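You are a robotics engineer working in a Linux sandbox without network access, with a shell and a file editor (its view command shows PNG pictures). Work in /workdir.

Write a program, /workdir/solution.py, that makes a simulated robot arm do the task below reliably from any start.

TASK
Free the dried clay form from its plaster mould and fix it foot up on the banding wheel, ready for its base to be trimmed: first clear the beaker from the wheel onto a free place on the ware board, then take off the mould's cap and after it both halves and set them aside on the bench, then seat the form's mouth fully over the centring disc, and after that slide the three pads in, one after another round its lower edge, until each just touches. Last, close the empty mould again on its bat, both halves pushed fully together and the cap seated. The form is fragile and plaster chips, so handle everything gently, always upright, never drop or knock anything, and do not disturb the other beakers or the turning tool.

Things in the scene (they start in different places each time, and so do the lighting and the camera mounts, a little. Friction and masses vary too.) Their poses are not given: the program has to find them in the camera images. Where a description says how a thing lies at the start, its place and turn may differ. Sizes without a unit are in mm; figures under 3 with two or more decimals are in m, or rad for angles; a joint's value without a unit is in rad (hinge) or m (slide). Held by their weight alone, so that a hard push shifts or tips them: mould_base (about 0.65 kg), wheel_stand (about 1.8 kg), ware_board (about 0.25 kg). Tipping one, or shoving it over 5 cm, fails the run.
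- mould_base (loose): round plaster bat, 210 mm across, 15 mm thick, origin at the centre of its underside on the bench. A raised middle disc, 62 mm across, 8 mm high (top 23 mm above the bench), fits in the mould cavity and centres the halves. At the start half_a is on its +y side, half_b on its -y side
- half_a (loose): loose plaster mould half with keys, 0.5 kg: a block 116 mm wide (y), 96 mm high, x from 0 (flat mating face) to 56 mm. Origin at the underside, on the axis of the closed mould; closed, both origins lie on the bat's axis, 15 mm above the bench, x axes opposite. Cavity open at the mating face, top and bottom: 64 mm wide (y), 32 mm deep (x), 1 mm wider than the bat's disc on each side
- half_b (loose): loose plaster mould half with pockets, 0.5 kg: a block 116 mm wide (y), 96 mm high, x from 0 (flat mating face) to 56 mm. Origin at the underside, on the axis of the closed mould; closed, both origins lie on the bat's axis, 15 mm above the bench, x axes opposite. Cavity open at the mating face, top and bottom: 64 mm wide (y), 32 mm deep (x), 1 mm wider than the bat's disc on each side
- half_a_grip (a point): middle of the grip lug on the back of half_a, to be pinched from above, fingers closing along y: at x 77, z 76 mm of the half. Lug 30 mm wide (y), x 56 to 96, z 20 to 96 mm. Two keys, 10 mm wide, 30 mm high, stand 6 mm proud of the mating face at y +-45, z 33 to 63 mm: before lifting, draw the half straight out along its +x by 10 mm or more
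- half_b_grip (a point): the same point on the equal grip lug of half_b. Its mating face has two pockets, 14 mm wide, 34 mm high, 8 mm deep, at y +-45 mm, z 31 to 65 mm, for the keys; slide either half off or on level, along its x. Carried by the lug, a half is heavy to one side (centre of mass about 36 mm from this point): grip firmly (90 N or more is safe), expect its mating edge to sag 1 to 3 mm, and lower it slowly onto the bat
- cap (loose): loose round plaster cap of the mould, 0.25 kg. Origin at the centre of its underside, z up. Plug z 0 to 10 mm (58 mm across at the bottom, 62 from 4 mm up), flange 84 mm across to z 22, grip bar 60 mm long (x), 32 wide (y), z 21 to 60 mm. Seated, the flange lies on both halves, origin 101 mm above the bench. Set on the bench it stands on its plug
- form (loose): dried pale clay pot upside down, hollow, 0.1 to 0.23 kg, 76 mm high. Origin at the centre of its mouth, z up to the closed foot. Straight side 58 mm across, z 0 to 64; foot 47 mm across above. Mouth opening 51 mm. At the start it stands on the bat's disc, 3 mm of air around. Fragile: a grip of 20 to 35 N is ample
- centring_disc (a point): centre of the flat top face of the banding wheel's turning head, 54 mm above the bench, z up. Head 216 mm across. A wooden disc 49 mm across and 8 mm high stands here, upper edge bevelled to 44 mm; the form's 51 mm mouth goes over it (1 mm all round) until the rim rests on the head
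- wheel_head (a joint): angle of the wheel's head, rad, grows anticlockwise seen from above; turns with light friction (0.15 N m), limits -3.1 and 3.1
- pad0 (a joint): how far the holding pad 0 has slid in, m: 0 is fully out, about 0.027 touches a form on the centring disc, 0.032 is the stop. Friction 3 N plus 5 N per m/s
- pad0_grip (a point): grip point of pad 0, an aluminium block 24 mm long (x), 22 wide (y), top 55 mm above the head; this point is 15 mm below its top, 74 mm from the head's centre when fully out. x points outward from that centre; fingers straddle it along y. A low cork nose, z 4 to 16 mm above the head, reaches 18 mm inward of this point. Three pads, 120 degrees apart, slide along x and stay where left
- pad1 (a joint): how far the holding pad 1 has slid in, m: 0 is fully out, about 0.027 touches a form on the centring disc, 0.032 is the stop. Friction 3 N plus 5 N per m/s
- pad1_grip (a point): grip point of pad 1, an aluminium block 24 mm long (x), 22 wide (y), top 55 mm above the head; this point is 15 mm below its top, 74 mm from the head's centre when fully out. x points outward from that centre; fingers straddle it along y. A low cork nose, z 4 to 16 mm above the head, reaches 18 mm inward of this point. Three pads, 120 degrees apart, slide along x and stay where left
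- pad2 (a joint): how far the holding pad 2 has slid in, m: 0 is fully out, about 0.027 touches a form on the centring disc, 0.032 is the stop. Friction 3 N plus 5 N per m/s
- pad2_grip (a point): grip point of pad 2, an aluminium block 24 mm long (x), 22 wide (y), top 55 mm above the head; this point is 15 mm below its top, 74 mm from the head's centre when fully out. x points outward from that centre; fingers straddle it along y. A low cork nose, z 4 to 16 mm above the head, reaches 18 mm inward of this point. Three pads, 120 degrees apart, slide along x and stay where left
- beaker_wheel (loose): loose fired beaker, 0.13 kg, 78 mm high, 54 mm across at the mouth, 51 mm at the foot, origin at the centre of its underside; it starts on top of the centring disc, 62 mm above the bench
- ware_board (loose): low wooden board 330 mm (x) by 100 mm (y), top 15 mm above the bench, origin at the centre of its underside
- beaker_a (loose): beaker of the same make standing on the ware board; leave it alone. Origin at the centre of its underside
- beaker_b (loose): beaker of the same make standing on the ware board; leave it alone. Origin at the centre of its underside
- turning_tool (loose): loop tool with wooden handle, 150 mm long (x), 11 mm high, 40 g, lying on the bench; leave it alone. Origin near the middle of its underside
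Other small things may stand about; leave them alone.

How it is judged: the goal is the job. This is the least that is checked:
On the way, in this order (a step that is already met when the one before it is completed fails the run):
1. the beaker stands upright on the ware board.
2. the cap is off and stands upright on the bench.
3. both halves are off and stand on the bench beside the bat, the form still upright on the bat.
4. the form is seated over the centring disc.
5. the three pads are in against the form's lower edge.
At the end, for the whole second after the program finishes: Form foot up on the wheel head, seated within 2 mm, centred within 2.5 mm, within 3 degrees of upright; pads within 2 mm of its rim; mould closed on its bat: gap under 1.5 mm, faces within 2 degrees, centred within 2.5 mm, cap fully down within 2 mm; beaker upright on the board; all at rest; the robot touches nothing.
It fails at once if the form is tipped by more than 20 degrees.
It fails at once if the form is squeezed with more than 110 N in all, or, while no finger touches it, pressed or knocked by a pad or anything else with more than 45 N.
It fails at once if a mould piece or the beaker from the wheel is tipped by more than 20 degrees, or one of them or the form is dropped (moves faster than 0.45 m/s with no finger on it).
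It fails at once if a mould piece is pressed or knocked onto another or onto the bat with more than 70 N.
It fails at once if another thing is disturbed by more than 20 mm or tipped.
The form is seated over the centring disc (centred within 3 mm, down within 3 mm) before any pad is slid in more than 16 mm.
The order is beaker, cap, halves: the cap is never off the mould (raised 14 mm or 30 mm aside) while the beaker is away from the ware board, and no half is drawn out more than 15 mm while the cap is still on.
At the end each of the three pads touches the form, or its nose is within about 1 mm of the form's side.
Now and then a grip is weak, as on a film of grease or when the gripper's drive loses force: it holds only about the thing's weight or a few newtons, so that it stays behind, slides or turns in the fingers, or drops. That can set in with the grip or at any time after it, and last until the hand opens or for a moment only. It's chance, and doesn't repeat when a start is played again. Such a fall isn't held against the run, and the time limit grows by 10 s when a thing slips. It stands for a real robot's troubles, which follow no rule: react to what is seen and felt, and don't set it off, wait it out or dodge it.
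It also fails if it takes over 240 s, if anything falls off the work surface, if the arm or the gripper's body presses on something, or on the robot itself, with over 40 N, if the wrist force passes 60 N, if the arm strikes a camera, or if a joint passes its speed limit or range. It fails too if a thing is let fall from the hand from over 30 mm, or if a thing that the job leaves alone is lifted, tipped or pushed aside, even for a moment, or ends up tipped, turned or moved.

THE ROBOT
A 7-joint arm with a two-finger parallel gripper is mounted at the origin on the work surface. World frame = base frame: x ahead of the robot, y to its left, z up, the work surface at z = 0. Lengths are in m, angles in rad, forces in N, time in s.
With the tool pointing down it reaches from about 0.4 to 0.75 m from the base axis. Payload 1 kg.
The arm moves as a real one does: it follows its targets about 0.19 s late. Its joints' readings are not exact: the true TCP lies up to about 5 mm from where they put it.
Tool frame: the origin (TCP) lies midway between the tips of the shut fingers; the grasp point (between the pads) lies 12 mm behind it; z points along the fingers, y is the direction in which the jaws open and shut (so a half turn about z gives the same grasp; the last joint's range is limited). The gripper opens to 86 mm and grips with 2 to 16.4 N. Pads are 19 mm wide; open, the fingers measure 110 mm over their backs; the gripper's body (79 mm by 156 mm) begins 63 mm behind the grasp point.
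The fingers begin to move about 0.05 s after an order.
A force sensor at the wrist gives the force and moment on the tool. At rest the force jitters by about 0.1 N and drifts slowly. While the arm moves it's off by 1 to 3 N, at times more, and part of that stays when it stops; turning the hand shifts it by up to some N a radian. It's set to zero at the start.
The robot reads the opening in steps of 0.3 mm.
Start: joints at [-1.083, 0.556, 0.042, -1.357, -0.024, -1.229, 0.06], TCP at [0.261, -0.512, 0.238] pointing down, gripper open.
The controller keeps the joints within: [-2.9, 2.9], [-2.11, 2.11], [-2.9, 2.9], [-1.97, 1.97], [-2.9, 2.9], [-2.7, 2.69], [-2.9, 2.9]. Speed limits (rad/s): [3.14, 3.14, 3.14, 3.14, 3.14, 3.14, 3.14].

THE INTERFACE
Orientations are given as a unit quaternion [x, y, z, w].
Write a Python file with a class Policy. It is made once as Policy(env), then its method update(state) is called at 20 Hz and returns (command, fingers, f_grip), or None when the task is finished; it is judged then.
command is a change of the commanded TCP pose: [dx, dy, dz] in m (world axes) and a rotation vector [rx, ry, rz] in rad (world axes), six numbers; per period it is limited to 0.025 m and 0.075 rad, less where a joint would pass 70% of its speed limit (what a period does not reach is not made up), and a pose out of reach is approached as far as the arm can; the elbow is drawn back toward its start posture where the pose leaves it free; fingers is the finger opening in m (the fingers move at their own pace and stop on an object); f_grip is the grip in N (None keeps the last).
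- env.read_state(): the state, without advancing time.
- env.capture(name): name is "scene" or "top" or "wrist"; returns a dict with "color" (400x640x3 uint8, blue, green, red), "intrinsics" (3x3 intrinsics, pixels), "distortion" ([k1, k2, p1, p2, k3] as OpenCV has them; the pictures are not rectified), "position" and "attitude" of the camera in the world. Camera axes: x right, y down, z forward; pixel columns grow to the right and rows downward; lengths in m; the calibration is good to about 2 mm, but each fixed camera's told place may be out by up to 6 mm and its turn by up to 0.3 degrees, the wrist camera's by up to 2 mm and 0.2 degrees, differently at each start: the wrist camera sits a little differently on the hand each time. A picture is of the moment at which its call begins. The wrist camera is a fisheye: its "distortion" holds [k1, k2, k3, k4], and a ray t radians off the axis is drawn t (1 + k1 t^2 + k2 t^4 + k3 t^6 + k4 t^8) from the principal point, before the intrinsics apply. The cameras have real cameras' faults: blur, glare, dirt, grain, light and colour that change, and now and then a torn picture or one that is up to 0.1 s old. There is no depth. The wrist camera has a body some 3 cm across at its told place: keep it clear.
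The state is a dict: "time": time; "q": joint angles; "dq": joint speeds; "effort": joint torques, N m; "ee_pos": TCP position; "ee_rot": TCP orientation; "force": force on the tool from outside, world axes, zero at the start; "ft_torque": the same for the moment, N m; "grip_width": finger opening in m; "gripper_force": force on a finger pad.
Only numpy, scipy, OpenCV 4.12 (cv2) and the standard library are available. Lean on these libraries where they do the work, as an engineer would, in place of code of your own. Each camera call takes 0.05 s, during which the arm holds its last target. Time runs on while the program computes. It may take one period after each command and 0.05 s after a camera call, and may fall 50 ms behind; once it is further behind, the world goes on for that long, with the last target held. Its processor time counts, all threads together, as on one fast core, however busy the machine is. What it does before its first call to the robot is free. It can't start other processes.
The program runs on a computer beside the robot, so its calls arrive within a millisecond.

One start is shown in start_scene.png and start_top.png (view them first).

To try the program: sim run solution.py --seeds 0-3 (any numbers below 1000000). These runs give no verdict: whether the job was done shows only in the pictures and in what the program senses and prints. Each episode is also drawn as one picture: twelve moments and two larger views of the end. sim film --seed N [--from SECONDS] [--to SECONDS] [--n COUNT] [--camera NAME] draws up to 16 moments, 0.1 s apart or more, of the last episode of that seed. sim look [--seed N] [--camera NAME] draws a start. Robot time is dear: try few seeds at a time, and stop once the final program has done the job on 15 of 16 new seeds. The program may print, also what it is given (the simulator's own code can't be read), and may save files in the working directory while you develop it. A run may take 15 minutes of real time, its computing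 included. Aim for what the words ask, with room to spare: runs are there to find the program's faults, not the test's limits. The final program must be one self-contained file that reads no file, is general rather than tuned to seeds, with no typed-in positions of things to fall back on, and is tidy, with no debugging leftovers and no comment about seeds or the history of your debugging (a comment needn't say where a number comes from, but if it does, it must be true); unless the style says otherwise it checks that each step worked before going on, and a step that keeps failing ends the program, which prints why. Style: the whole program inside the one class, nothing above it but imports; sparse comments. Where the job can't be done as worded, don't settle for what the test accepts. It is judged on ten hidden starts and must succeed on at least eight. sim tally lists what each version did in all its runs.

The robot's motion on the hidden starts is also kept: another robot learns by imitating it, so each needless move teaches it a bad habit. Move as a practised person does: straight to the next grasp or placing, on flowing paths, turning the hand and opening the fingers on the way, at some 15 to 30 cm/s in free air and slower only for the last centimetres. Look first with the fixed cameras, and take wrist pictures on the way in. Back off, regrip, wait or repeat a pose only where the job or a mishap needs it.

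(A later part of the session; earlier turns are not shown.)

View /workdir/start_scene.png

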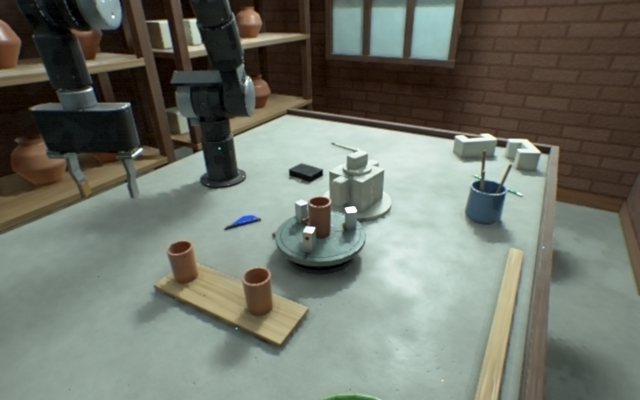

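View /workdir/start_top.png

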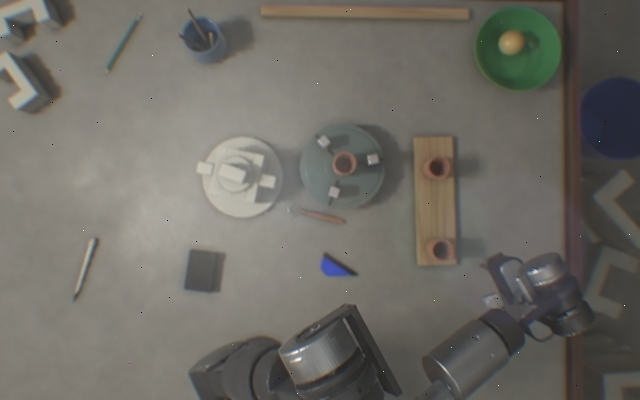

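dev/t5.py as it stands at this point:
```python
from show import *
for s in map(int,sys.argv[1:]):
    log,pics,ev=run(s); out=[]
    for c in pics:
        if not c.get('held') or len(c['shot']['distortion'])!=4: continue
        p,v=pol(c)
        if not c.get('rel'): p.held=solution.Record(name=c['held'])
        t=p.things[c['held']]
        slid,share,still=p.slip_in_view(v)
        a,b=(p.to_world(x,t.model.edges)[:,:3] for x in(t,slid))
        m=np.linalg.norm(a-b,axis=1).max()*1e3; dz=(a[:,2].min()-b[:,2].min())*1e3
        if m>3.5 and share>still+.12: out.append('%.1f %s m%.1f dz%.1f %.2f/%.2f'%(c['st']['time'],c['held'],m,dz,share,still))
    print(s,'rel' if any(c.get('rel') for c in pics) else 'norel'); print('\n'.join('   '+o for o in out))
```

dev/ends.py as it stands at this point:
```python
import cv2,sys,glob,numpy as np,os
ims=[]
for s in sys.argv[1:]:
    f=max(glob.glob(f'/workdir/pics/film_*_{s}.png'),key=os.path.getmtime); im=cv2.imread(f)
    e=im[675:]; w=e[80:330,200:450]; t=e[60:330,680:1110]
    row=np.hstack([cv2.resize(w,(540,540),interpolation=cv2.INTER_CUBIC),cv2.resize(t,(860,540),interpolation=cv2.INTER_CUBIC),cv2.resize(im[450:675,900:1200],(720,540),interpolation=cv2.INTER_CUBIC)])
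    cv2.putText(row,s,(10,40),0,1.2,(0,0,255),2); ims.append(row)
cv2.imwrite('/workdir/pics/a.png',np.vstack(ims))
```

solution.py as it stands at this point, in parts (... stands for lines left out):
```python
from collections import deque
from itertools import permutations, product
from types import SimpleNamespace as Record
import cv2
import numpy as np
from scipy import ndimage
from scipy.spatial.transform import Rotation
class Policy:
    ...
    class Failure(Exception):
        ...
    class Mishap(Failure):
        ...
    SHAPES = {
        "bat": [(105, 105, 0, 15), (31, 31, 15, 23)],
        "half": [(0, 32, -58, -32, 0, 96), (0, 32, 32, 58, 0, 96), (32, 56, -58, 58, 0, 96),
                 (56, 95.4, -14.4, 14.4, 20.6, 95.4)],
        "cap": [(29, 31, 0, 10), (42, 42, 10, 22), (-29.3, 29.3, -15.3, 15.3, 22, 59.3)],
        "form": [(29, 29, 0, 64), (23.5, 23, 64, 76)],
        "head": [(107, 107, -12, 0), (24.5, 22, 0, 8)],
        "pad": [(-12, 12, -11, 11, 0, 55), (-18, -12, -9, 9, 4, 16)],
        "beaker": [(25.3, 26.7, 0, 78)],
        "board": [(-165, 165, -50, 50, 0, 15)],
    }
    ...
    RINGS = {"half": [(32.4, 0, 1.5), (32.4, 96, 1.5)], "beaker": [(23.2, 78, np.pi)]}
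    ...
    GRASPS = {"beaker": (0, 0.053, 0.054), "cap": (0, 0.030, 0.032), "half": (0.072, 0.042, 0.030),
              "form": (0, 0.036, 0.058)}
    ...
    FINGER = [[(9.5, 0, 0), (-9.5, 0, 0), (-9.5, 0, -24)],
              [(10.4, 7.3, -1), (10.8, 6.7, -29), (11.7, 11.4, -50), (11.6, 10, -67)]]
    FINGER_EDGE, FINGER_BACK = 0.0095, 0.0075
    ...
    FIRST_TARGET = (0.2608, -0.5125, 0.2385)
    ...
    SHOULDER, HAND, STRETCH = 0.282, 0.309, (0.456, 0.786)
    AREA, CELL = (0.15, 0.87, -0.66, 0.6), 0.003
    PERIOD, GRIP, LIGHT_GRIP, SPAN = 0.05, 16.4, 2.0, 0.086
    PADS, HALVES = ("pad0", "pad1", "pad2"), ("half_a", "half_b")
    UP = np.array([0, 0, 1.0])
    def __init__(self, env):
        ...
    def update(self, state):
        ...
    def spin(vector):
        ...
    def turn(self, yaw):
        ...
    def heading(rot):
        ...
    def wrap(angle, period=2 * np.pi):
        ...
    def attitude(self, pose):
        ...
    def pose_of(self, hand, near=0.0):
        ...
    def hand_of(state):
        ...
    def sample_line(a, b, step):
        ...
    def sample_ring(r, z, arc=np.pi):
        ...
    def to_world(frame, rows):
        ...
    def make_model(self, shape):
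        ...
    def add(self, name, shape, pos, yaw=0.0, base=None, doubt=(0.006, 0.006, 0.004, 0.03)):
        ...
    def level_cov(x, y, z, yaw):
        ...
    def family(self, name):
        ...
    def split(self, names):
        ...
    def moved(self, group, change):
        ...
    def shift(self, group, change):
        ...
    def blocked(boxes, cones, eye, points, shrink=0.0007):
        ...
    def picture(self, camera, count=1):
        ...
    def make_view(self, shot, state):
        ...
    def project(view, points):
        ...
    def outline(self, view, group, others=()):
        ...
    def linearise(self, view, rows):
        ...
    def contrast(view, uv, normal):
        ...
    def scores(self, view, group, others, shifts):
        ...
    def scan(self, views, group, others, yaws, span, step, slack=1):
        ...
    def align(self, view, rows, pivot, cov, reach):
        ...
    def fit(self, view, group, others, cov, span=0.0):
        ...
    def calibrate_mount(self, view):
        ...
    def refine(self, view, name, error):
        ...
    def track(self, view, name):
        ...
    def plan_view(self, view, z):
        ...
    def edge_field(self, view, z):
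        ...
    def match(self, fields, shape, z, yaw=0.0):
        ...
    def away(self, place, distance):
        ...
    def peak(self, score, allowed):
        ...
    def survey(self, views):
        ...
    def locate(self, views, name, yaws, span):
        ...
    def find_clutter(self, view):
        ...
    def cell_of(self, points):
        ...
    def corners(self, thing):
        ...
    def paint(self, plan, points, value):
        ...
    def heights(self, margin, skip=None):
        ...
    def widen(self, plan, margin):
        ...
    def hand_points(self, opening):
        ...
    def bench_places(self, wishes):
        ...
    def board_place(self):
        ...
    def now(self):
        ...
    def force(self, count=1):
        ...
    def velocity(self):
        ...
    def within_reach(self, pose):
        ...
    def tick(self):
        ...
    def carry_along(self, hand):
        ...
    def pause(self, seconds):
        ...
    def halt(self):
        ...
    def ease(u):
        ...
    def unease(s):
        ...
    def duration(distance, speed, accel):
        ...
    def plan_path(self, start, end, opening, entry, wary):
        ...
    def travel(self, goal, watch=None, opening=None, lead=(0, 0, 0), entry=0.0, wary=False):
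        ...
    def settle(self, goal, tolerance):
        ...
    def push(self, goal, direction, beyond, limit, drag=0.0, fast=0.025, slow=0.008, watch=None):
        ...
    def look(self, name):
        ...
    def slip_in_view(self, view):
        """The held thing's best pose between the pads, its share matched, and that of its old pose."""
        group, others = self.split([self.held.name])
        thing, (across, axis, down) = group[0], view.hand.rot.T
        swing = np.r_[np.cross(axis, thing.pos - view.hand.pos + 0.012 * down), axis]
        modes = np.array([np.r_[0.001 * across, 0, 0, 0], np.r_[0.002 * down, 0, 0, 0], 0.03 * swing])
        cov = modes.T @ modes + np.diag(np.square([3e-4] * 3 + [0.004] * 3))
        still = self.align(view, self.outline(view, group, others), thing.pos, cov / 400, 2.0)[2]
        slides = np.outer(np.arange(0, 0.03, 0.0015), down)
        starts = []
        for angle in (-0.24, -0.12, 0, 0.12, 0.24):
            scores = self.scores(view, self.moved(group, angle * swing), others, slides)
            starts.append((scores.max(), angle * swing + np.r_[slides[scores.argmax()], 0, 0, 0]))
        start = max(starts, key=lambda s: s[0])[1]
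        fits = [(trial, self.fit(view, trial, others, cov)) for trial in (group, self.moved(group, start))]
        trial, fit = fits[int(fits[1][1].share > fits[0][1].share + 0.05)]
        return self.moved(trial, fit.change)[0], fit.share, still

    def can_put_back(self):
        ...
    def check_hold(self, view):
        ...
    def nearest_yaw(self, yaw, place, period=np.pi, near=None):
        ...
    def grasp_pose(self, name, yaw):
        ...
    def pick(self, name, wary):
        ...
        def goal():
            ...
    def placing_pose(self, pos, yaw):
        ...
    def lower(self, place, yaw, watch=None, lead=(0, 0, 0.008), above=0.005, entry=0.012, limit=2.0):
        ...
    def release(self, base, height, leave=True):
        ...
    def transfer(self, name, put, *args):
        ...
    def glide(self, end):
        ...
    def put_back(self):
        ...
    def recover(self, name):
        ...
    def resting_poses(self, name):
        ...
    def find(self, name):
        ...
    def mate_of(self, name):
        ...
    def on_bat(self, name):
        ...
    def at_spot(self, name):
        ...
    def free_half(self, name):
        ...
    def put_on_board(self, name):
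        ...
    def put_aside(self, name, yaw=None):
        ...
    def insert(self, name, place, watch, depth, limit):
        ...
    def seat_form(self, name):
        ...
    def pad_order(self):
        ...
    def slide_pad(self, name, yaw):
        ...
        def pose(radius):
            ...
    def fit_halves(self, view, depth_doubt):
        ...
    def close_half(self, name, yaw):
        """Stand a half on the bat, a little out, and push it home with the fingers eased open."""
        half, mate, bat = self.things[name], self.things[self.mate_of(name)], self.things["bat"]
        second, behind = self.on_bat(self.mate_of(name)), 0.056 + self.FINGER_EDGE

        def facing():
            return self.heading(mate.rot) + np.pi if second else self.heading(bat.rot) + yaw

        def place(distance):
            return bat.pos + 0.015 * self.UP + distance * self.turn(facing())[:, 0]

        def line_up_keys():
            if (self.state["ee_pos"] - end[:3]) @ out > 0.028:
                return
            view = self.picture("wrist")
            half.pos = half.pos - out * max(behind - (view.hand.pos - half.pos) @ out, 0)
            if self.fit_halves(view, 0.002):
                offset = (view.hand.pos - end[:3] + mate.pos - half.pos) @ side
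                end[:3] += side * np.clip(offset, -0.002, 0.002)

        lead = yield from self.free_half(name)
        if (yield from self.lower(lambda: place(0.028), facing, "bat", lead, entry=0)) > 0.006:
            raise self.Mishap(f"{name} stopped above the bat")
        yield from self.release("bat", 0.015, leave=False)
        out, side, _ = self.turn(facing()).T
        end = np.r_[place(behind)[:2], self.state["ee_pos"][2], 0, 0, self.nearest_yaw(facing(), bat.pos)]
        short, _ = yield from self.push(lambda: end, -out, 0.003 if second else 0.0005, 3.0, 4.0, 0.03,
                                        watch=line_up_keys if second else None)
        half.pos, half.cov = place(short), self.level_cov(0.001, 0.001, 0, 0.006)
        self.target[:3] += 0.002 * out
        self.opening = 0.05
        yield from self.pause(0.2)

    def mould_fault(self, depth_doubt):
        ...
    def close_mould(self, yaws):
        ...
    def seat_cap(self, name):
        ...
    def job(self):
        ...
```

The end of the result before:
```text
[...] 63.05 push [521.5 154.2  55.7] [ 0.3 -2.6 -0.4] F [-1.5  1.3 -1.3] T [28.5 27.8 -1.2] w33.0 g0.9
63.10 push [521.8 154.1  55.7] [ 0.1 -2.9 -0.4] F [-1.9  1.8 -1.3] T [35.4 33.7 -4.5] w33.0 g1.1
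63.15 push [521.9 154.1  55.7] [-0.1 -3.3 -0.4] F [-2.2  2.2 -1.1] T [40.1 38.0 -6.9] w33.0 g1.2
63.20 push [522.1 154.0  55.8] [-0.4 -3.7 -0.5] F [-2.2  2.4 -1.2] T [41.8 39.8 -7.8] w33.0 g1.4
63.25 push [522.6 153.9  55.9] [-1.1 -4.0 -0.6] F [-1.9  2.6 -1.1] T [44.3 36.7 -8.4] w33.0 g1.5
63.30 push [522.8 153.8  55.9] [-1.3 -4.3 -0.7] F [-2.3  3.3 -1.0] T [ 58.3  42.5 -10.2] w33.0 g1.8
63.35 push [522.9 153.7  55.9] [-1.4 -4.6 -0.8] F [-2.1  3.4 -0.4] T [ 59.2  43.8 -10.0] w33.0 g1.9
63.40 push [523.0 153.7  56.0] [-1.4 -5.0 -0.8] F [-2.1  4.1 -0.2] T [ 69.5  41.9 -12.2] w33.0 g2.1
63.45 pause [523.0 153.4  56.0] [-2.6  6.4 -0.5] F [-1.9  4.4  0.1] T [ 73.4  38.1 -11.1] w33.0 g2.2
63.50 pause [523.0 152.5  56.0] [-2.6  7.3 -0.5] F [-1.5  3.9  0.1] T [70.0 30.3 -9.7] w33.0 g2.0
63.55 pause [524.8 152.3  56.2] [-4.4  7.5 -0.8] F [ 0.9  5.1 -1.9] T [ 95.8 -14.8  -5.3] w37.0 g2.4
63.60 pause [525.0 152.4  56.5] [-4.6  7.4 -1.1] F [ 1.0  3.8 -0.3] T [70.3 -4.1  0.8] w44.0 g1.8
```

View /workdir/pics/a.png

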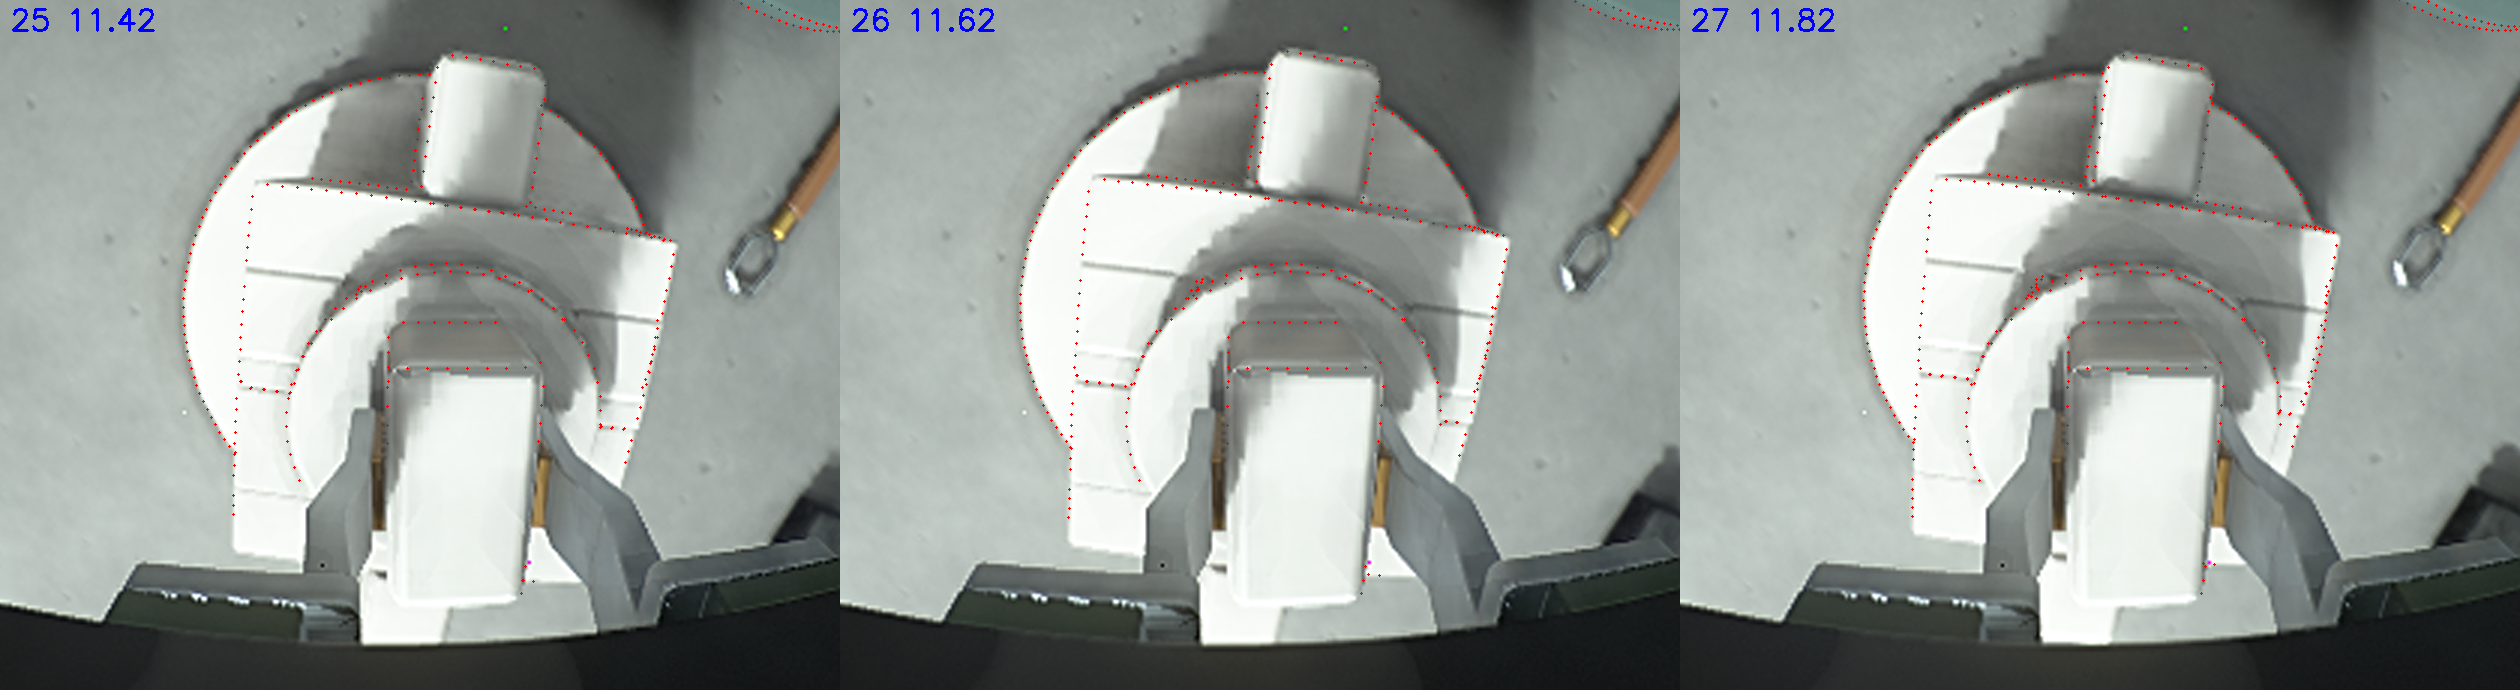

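```bash
cd /workdir && python3 - <<'E'
s=open('solution.py').read()
def rep(a,b,n=1):
    global s
    assert s.count(a)==n,(a,s.count(a)); s=s.replace(a,b)
rep('''        swing = np.r_[np.cross(axis, thing.pos - view.hand.pos + 0.012 * down), axis]
''','''        # Only a half is heavy to one side and may swing about the pads; the rest can only slide.
        swings = self.held.name in self.HALVES
        swing = swings * np.r_[np.cross(axis, thing.pos - view.hand.pos + 0.012 * down), axis]
''')
rep("for angle in (-0.24, -0.12, 0, 0.12, 0.24):","for angle in (-0.24, -0.12, 0, 0.12, 0.24) if swings else (0,):")
rep('''        short, _ = yield from self.push(lambda: end, -out, 0.003 if second else 0.0005, 3.0, 4.0, 0.03,
                                        watch=line_up_keys if second else None)
''','''        beyond, speed, watch = (0.003, 0.021, line_up_keys) if second else (0.0005, 0.03, None)
        short, _ = yield from self.push(lambda: end, -out, beyond, 3.0, 4.0, speed, watch=watch)
''')
open('solution.py','w').write(s)
E
cd dev; OPENBLAS_NUM_THREADS=1 python3 t5.py 3 5 9 11 14 16 17 18 102 103 | grep -v half
```

```text
3 rel
   11.3 cap m4.7 dz4.6 0.71/0.58
   11.5 cap m4.8 dz4.6 0.71/0.58
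   61.2 cap m3.8 dz3.2 0.69/0.54
5 rel

9 rel
   11.0 cap m5.4 dz5.2 0.68/0.55
   11.2 cap m5.2 dz5.0 0.68/0.54
   11.4 cap m3.9 dz3.5 0.68/0.51
   11.6 cap m13.3 dz13.2 0.59/0.37
   11.8 cap m31.1 dz31.0 0.58/0.24
   43.7 form m14.0 dz13.9 0.66/0.34
11 rel
   10.7 cap m4.4 dz4.3 0.72/0.54
   10.9 cap m4.6 dz4.4 0.71/0.54
   11.1 cap m4.6 dz4.5 0.70/0.55
   11.5 cap m5.3 dz4.9 0.65/0.51
   65.3 cap m4.6 dz3.9 0.65/0.52
   65.6 cap m5.4 dz5.0 0.65/0.49
   65.8 cap m5.0 dz4.8 0.68/0.50
14 rel
16 rel
   61.1 cap m4.2 dz4.1 0.62/0.48
17 rel
   62.1 cap m4.0 dz3.7 0.64/0.50
18 rel
   10.4 cap m3.6 dz3.4 0.65/0.48
   10.8 cap m3.8 dz3.5 0.63/0.48
   11.0 cap m4.8 dz4.5 0.61/0.47
   11.2 cap m5.7 dz5.5 0.62/0.50
   66.4 cap m4.5 dz4.1 0.62/0.47
   66.6 cap m4.0 dz3.6 0.63/0.46
102 rel
   10.9 cap m5.0 dz5.0 0.70/0.58
   11.1 cap m5.0 dz5.0 0.72/0.58
   11.3 cap m4.9 dz4.9 0.71/0.57
103 rel
   11.2 cap m3.7 dz3.4 0.68/0.51
   11.4 cap m3.7 dz3.4 0.68/0.52
   11.6 cap m4.1 dz3.9 0.65/0.49
   11.8 cap m6.4 dz6.1 0.65/0.48
   66.8 cap m14.0 dz13.9 0.60/0.35
   73.4 cap m4.6 dz3.9 0.71/0.57
   74.1 cap m5.8 dz5.3 0.69/0.56
   74.3 cap m5.6 dz5.0 0.66/0.53
```

```bash
cd /workdir && md5sum solution.py && sim run solution.py --seeds 200-203 | grep -v "printed:" | sed 's/(forces smoothed.*limit)//' && python3 dev/ends.py 200 201 202 203
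```

View /workdir/pics/a.png

```text
7ee81b69ec2b60e76be90af63c41d839  solution.py
seed 200: ran (71.58 s, 0.88 s of it while the program computed)
  peaks : {'wrist_N': 7.69, 'joint_speed': 0.38}
    Mishap: half_b is slipping
    Done.
seed 201: ran (66.18 s, 0.63 s of it while the program computed)
  peaks : {'wrist_N': 7.62, 'joint_speed': 0.26}
    Done.
seed 202: ran (72.2 s, 0.8 s of it while the program computed)
  peaks : {'wrist_N': 6.93, 'joint_speed': 0.39}
    Mishap: half_a is slipping
    Done.
seed 203: ran (70.57 s, 0.72 s of it while the program computed)
  peaks : {'wrist_N': 6.69, 'joint_speed': 0.41}
    Mishap: the grip on beaker is weak
    Done.
seed 200 drawn, picture: /workdir/pics/film_49_200.png
seed 201 drawn, picture: /workdir/pics/film_49_201.png
seed 202 drawn, picture: /workdir/pics/film_49_202.png
seed 203 drawn, picture: /workdir/pics/film_49_203.png
4 run
```

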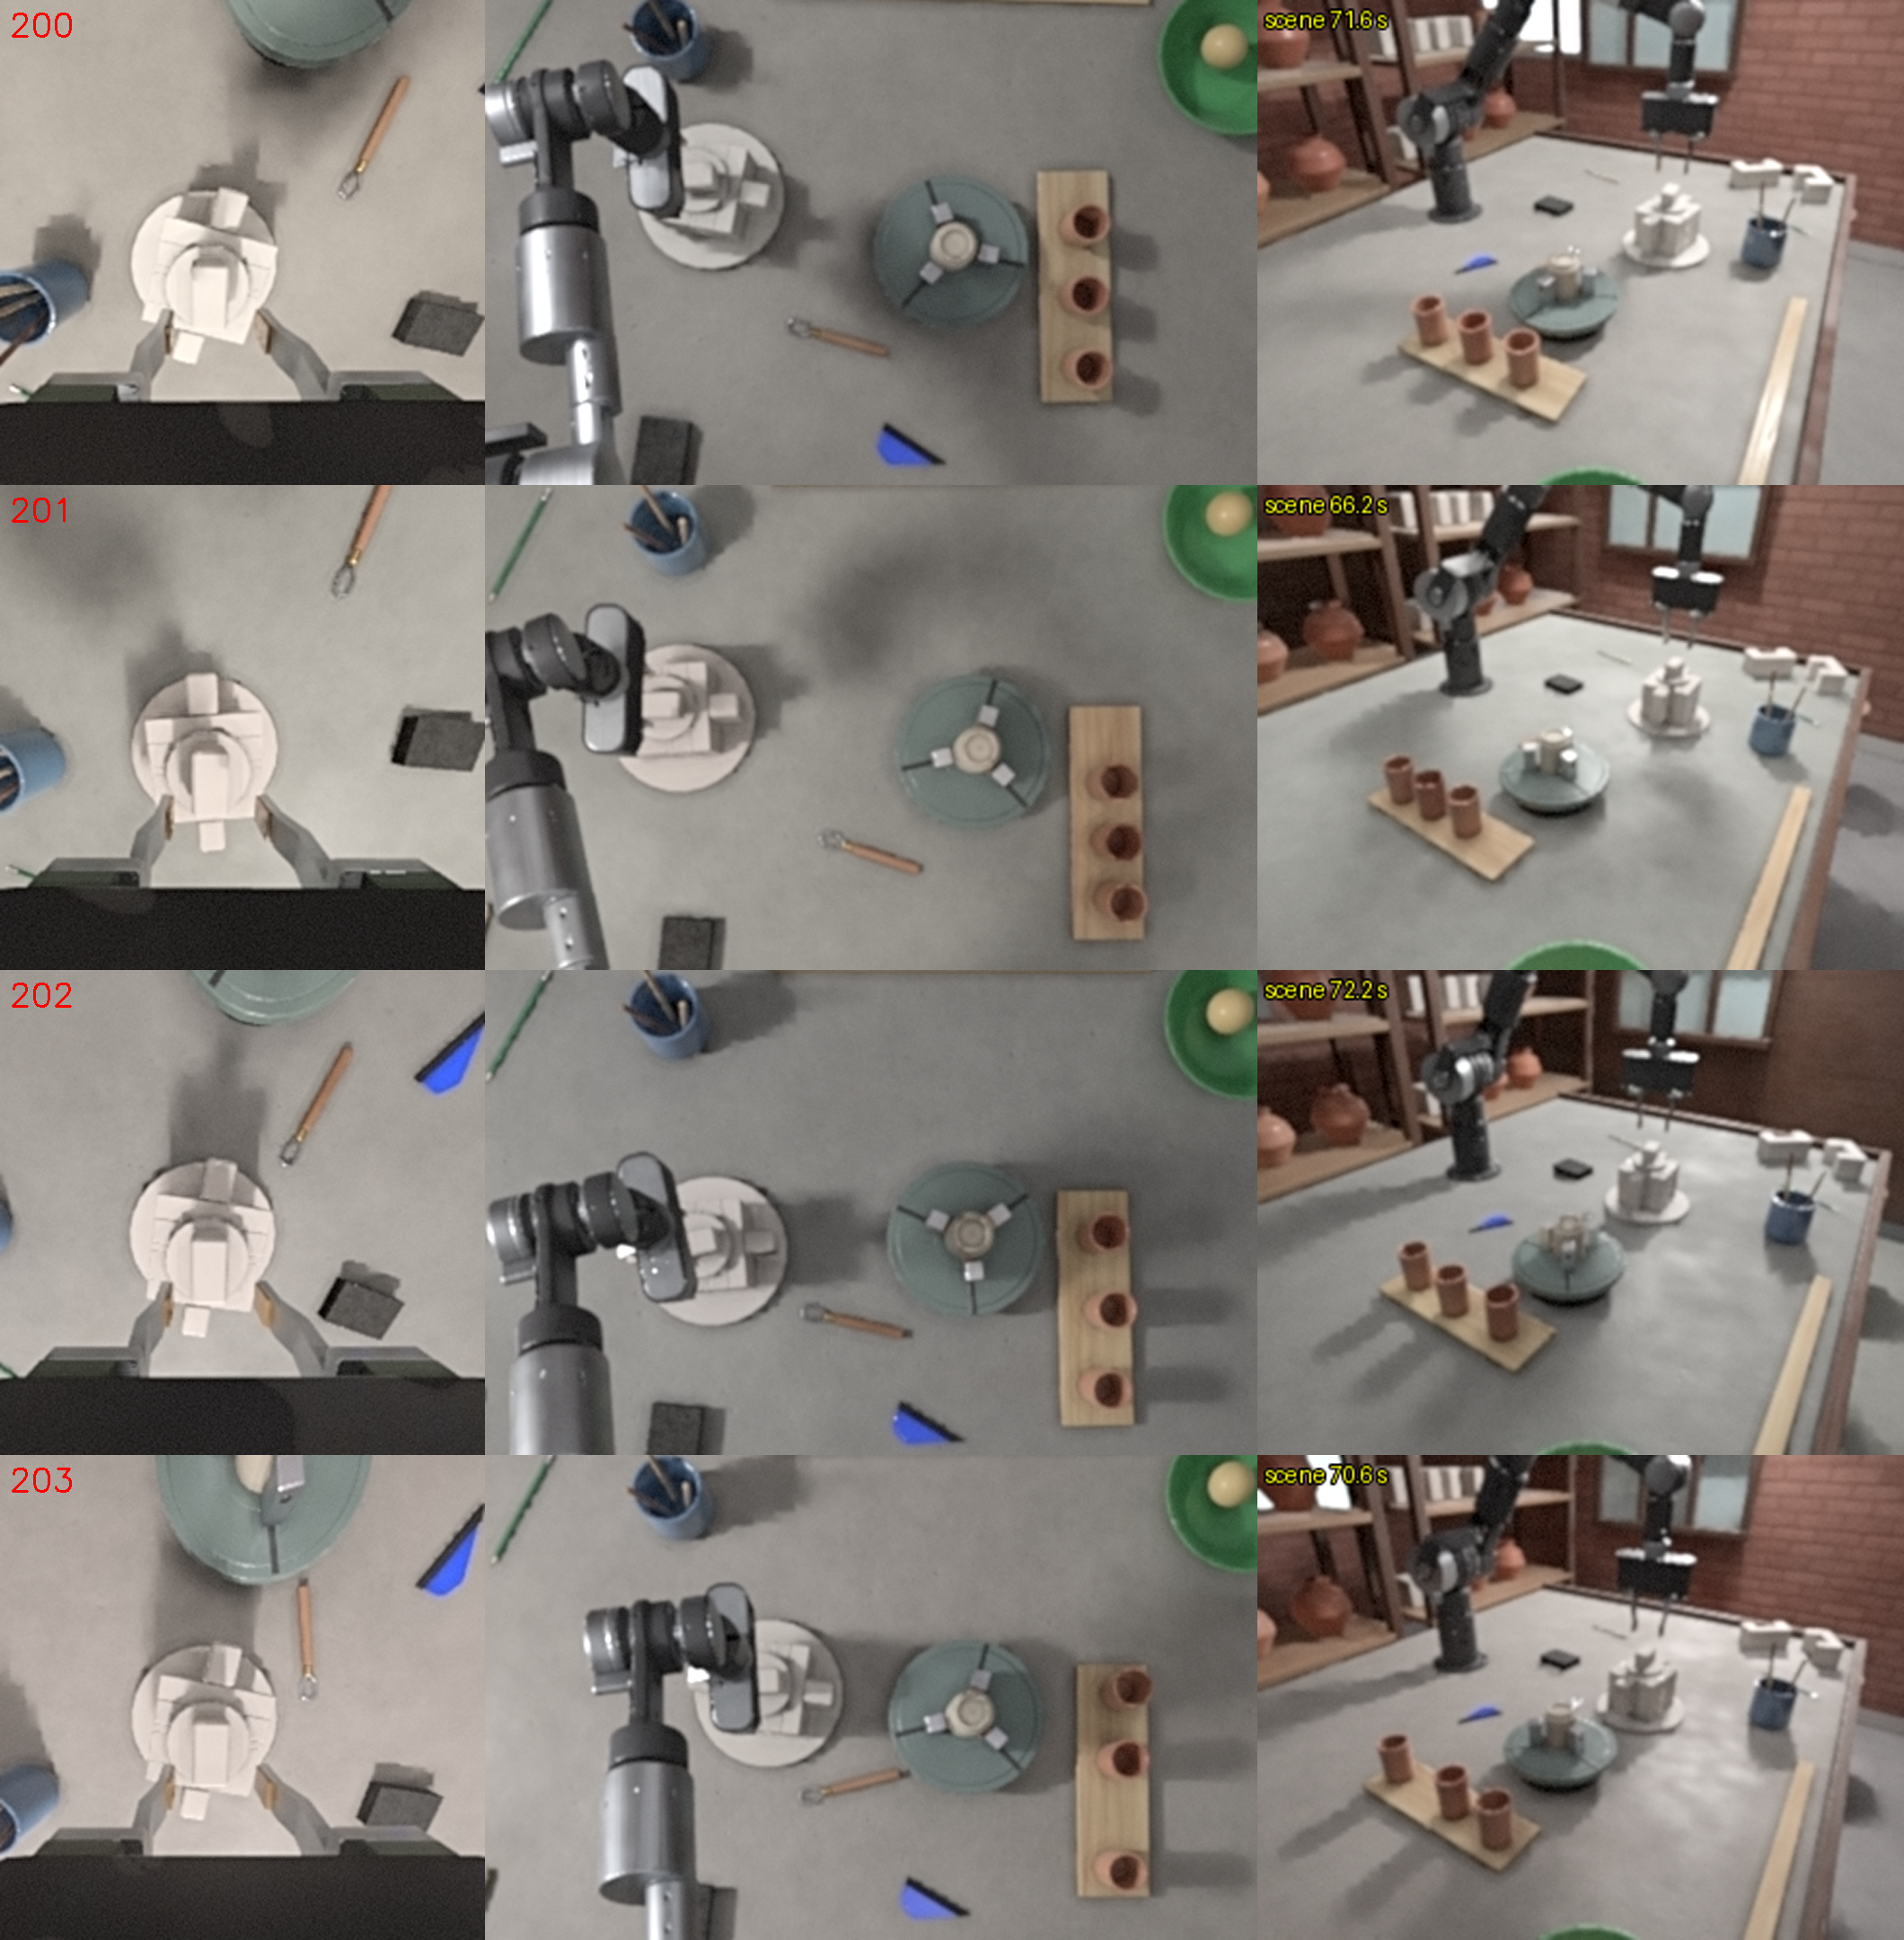

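```bash
cd /workdir && sim run solution.py --seeds 204-207 | grep -v "printed:" | sed 's/(forces smoothed.*limit)//' && python3 dev/ends.py 204 205 206 207; sim tally | tail -2
```

View /workdir/pics/a.png

```text
seed 204: ran (5.5 s, 0.85 s of it while the program computed)
  peaks : {'wrist_N': 5.92, 'joint_speed': 0.18}
    Stopped: no free place on the ware board
seed 205: ran (65.78 s, 0.72 s of it while the program computed)
  peaks : {'wrist_N': 7.02, 'joint_speed': 0.36}
    Done.
seed 206: ran (66.33 s, 0.73 s of it while the program computed)
  peaks : {'wrist_N': 7.31, 'joint_speed': 0.32}
    Done.
seed 207: ran (64.46 s, 0.71 s of it while the program computed)
  peaks : {'wrist_N': 8.25, 'joint_speed': 0.45}
    Done.
seed 204 drawn, picture: /workdir/pics/film_53_204.png
seed 205 drawn, picture: /workdir/pics/film_53_205.png
seed 206 drawn, picture: /workdir/pics/film_53_206.png
seed 207 drawn, picture: /workdir/pics/film_53_207.png
4 run
version 16, dev/dbg.py: 2 runs, on seeds 102-103; peak wrist force 7 N, highest fall 0 mm, largest shift of a thing to be left alone 0 mm
version 17, solution.py as it stands: 8 runs, on seeds 200-207; peak wrist force 8 N, highest fall 0 mm, largest shift of a thing to be left alone 0 mm
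```

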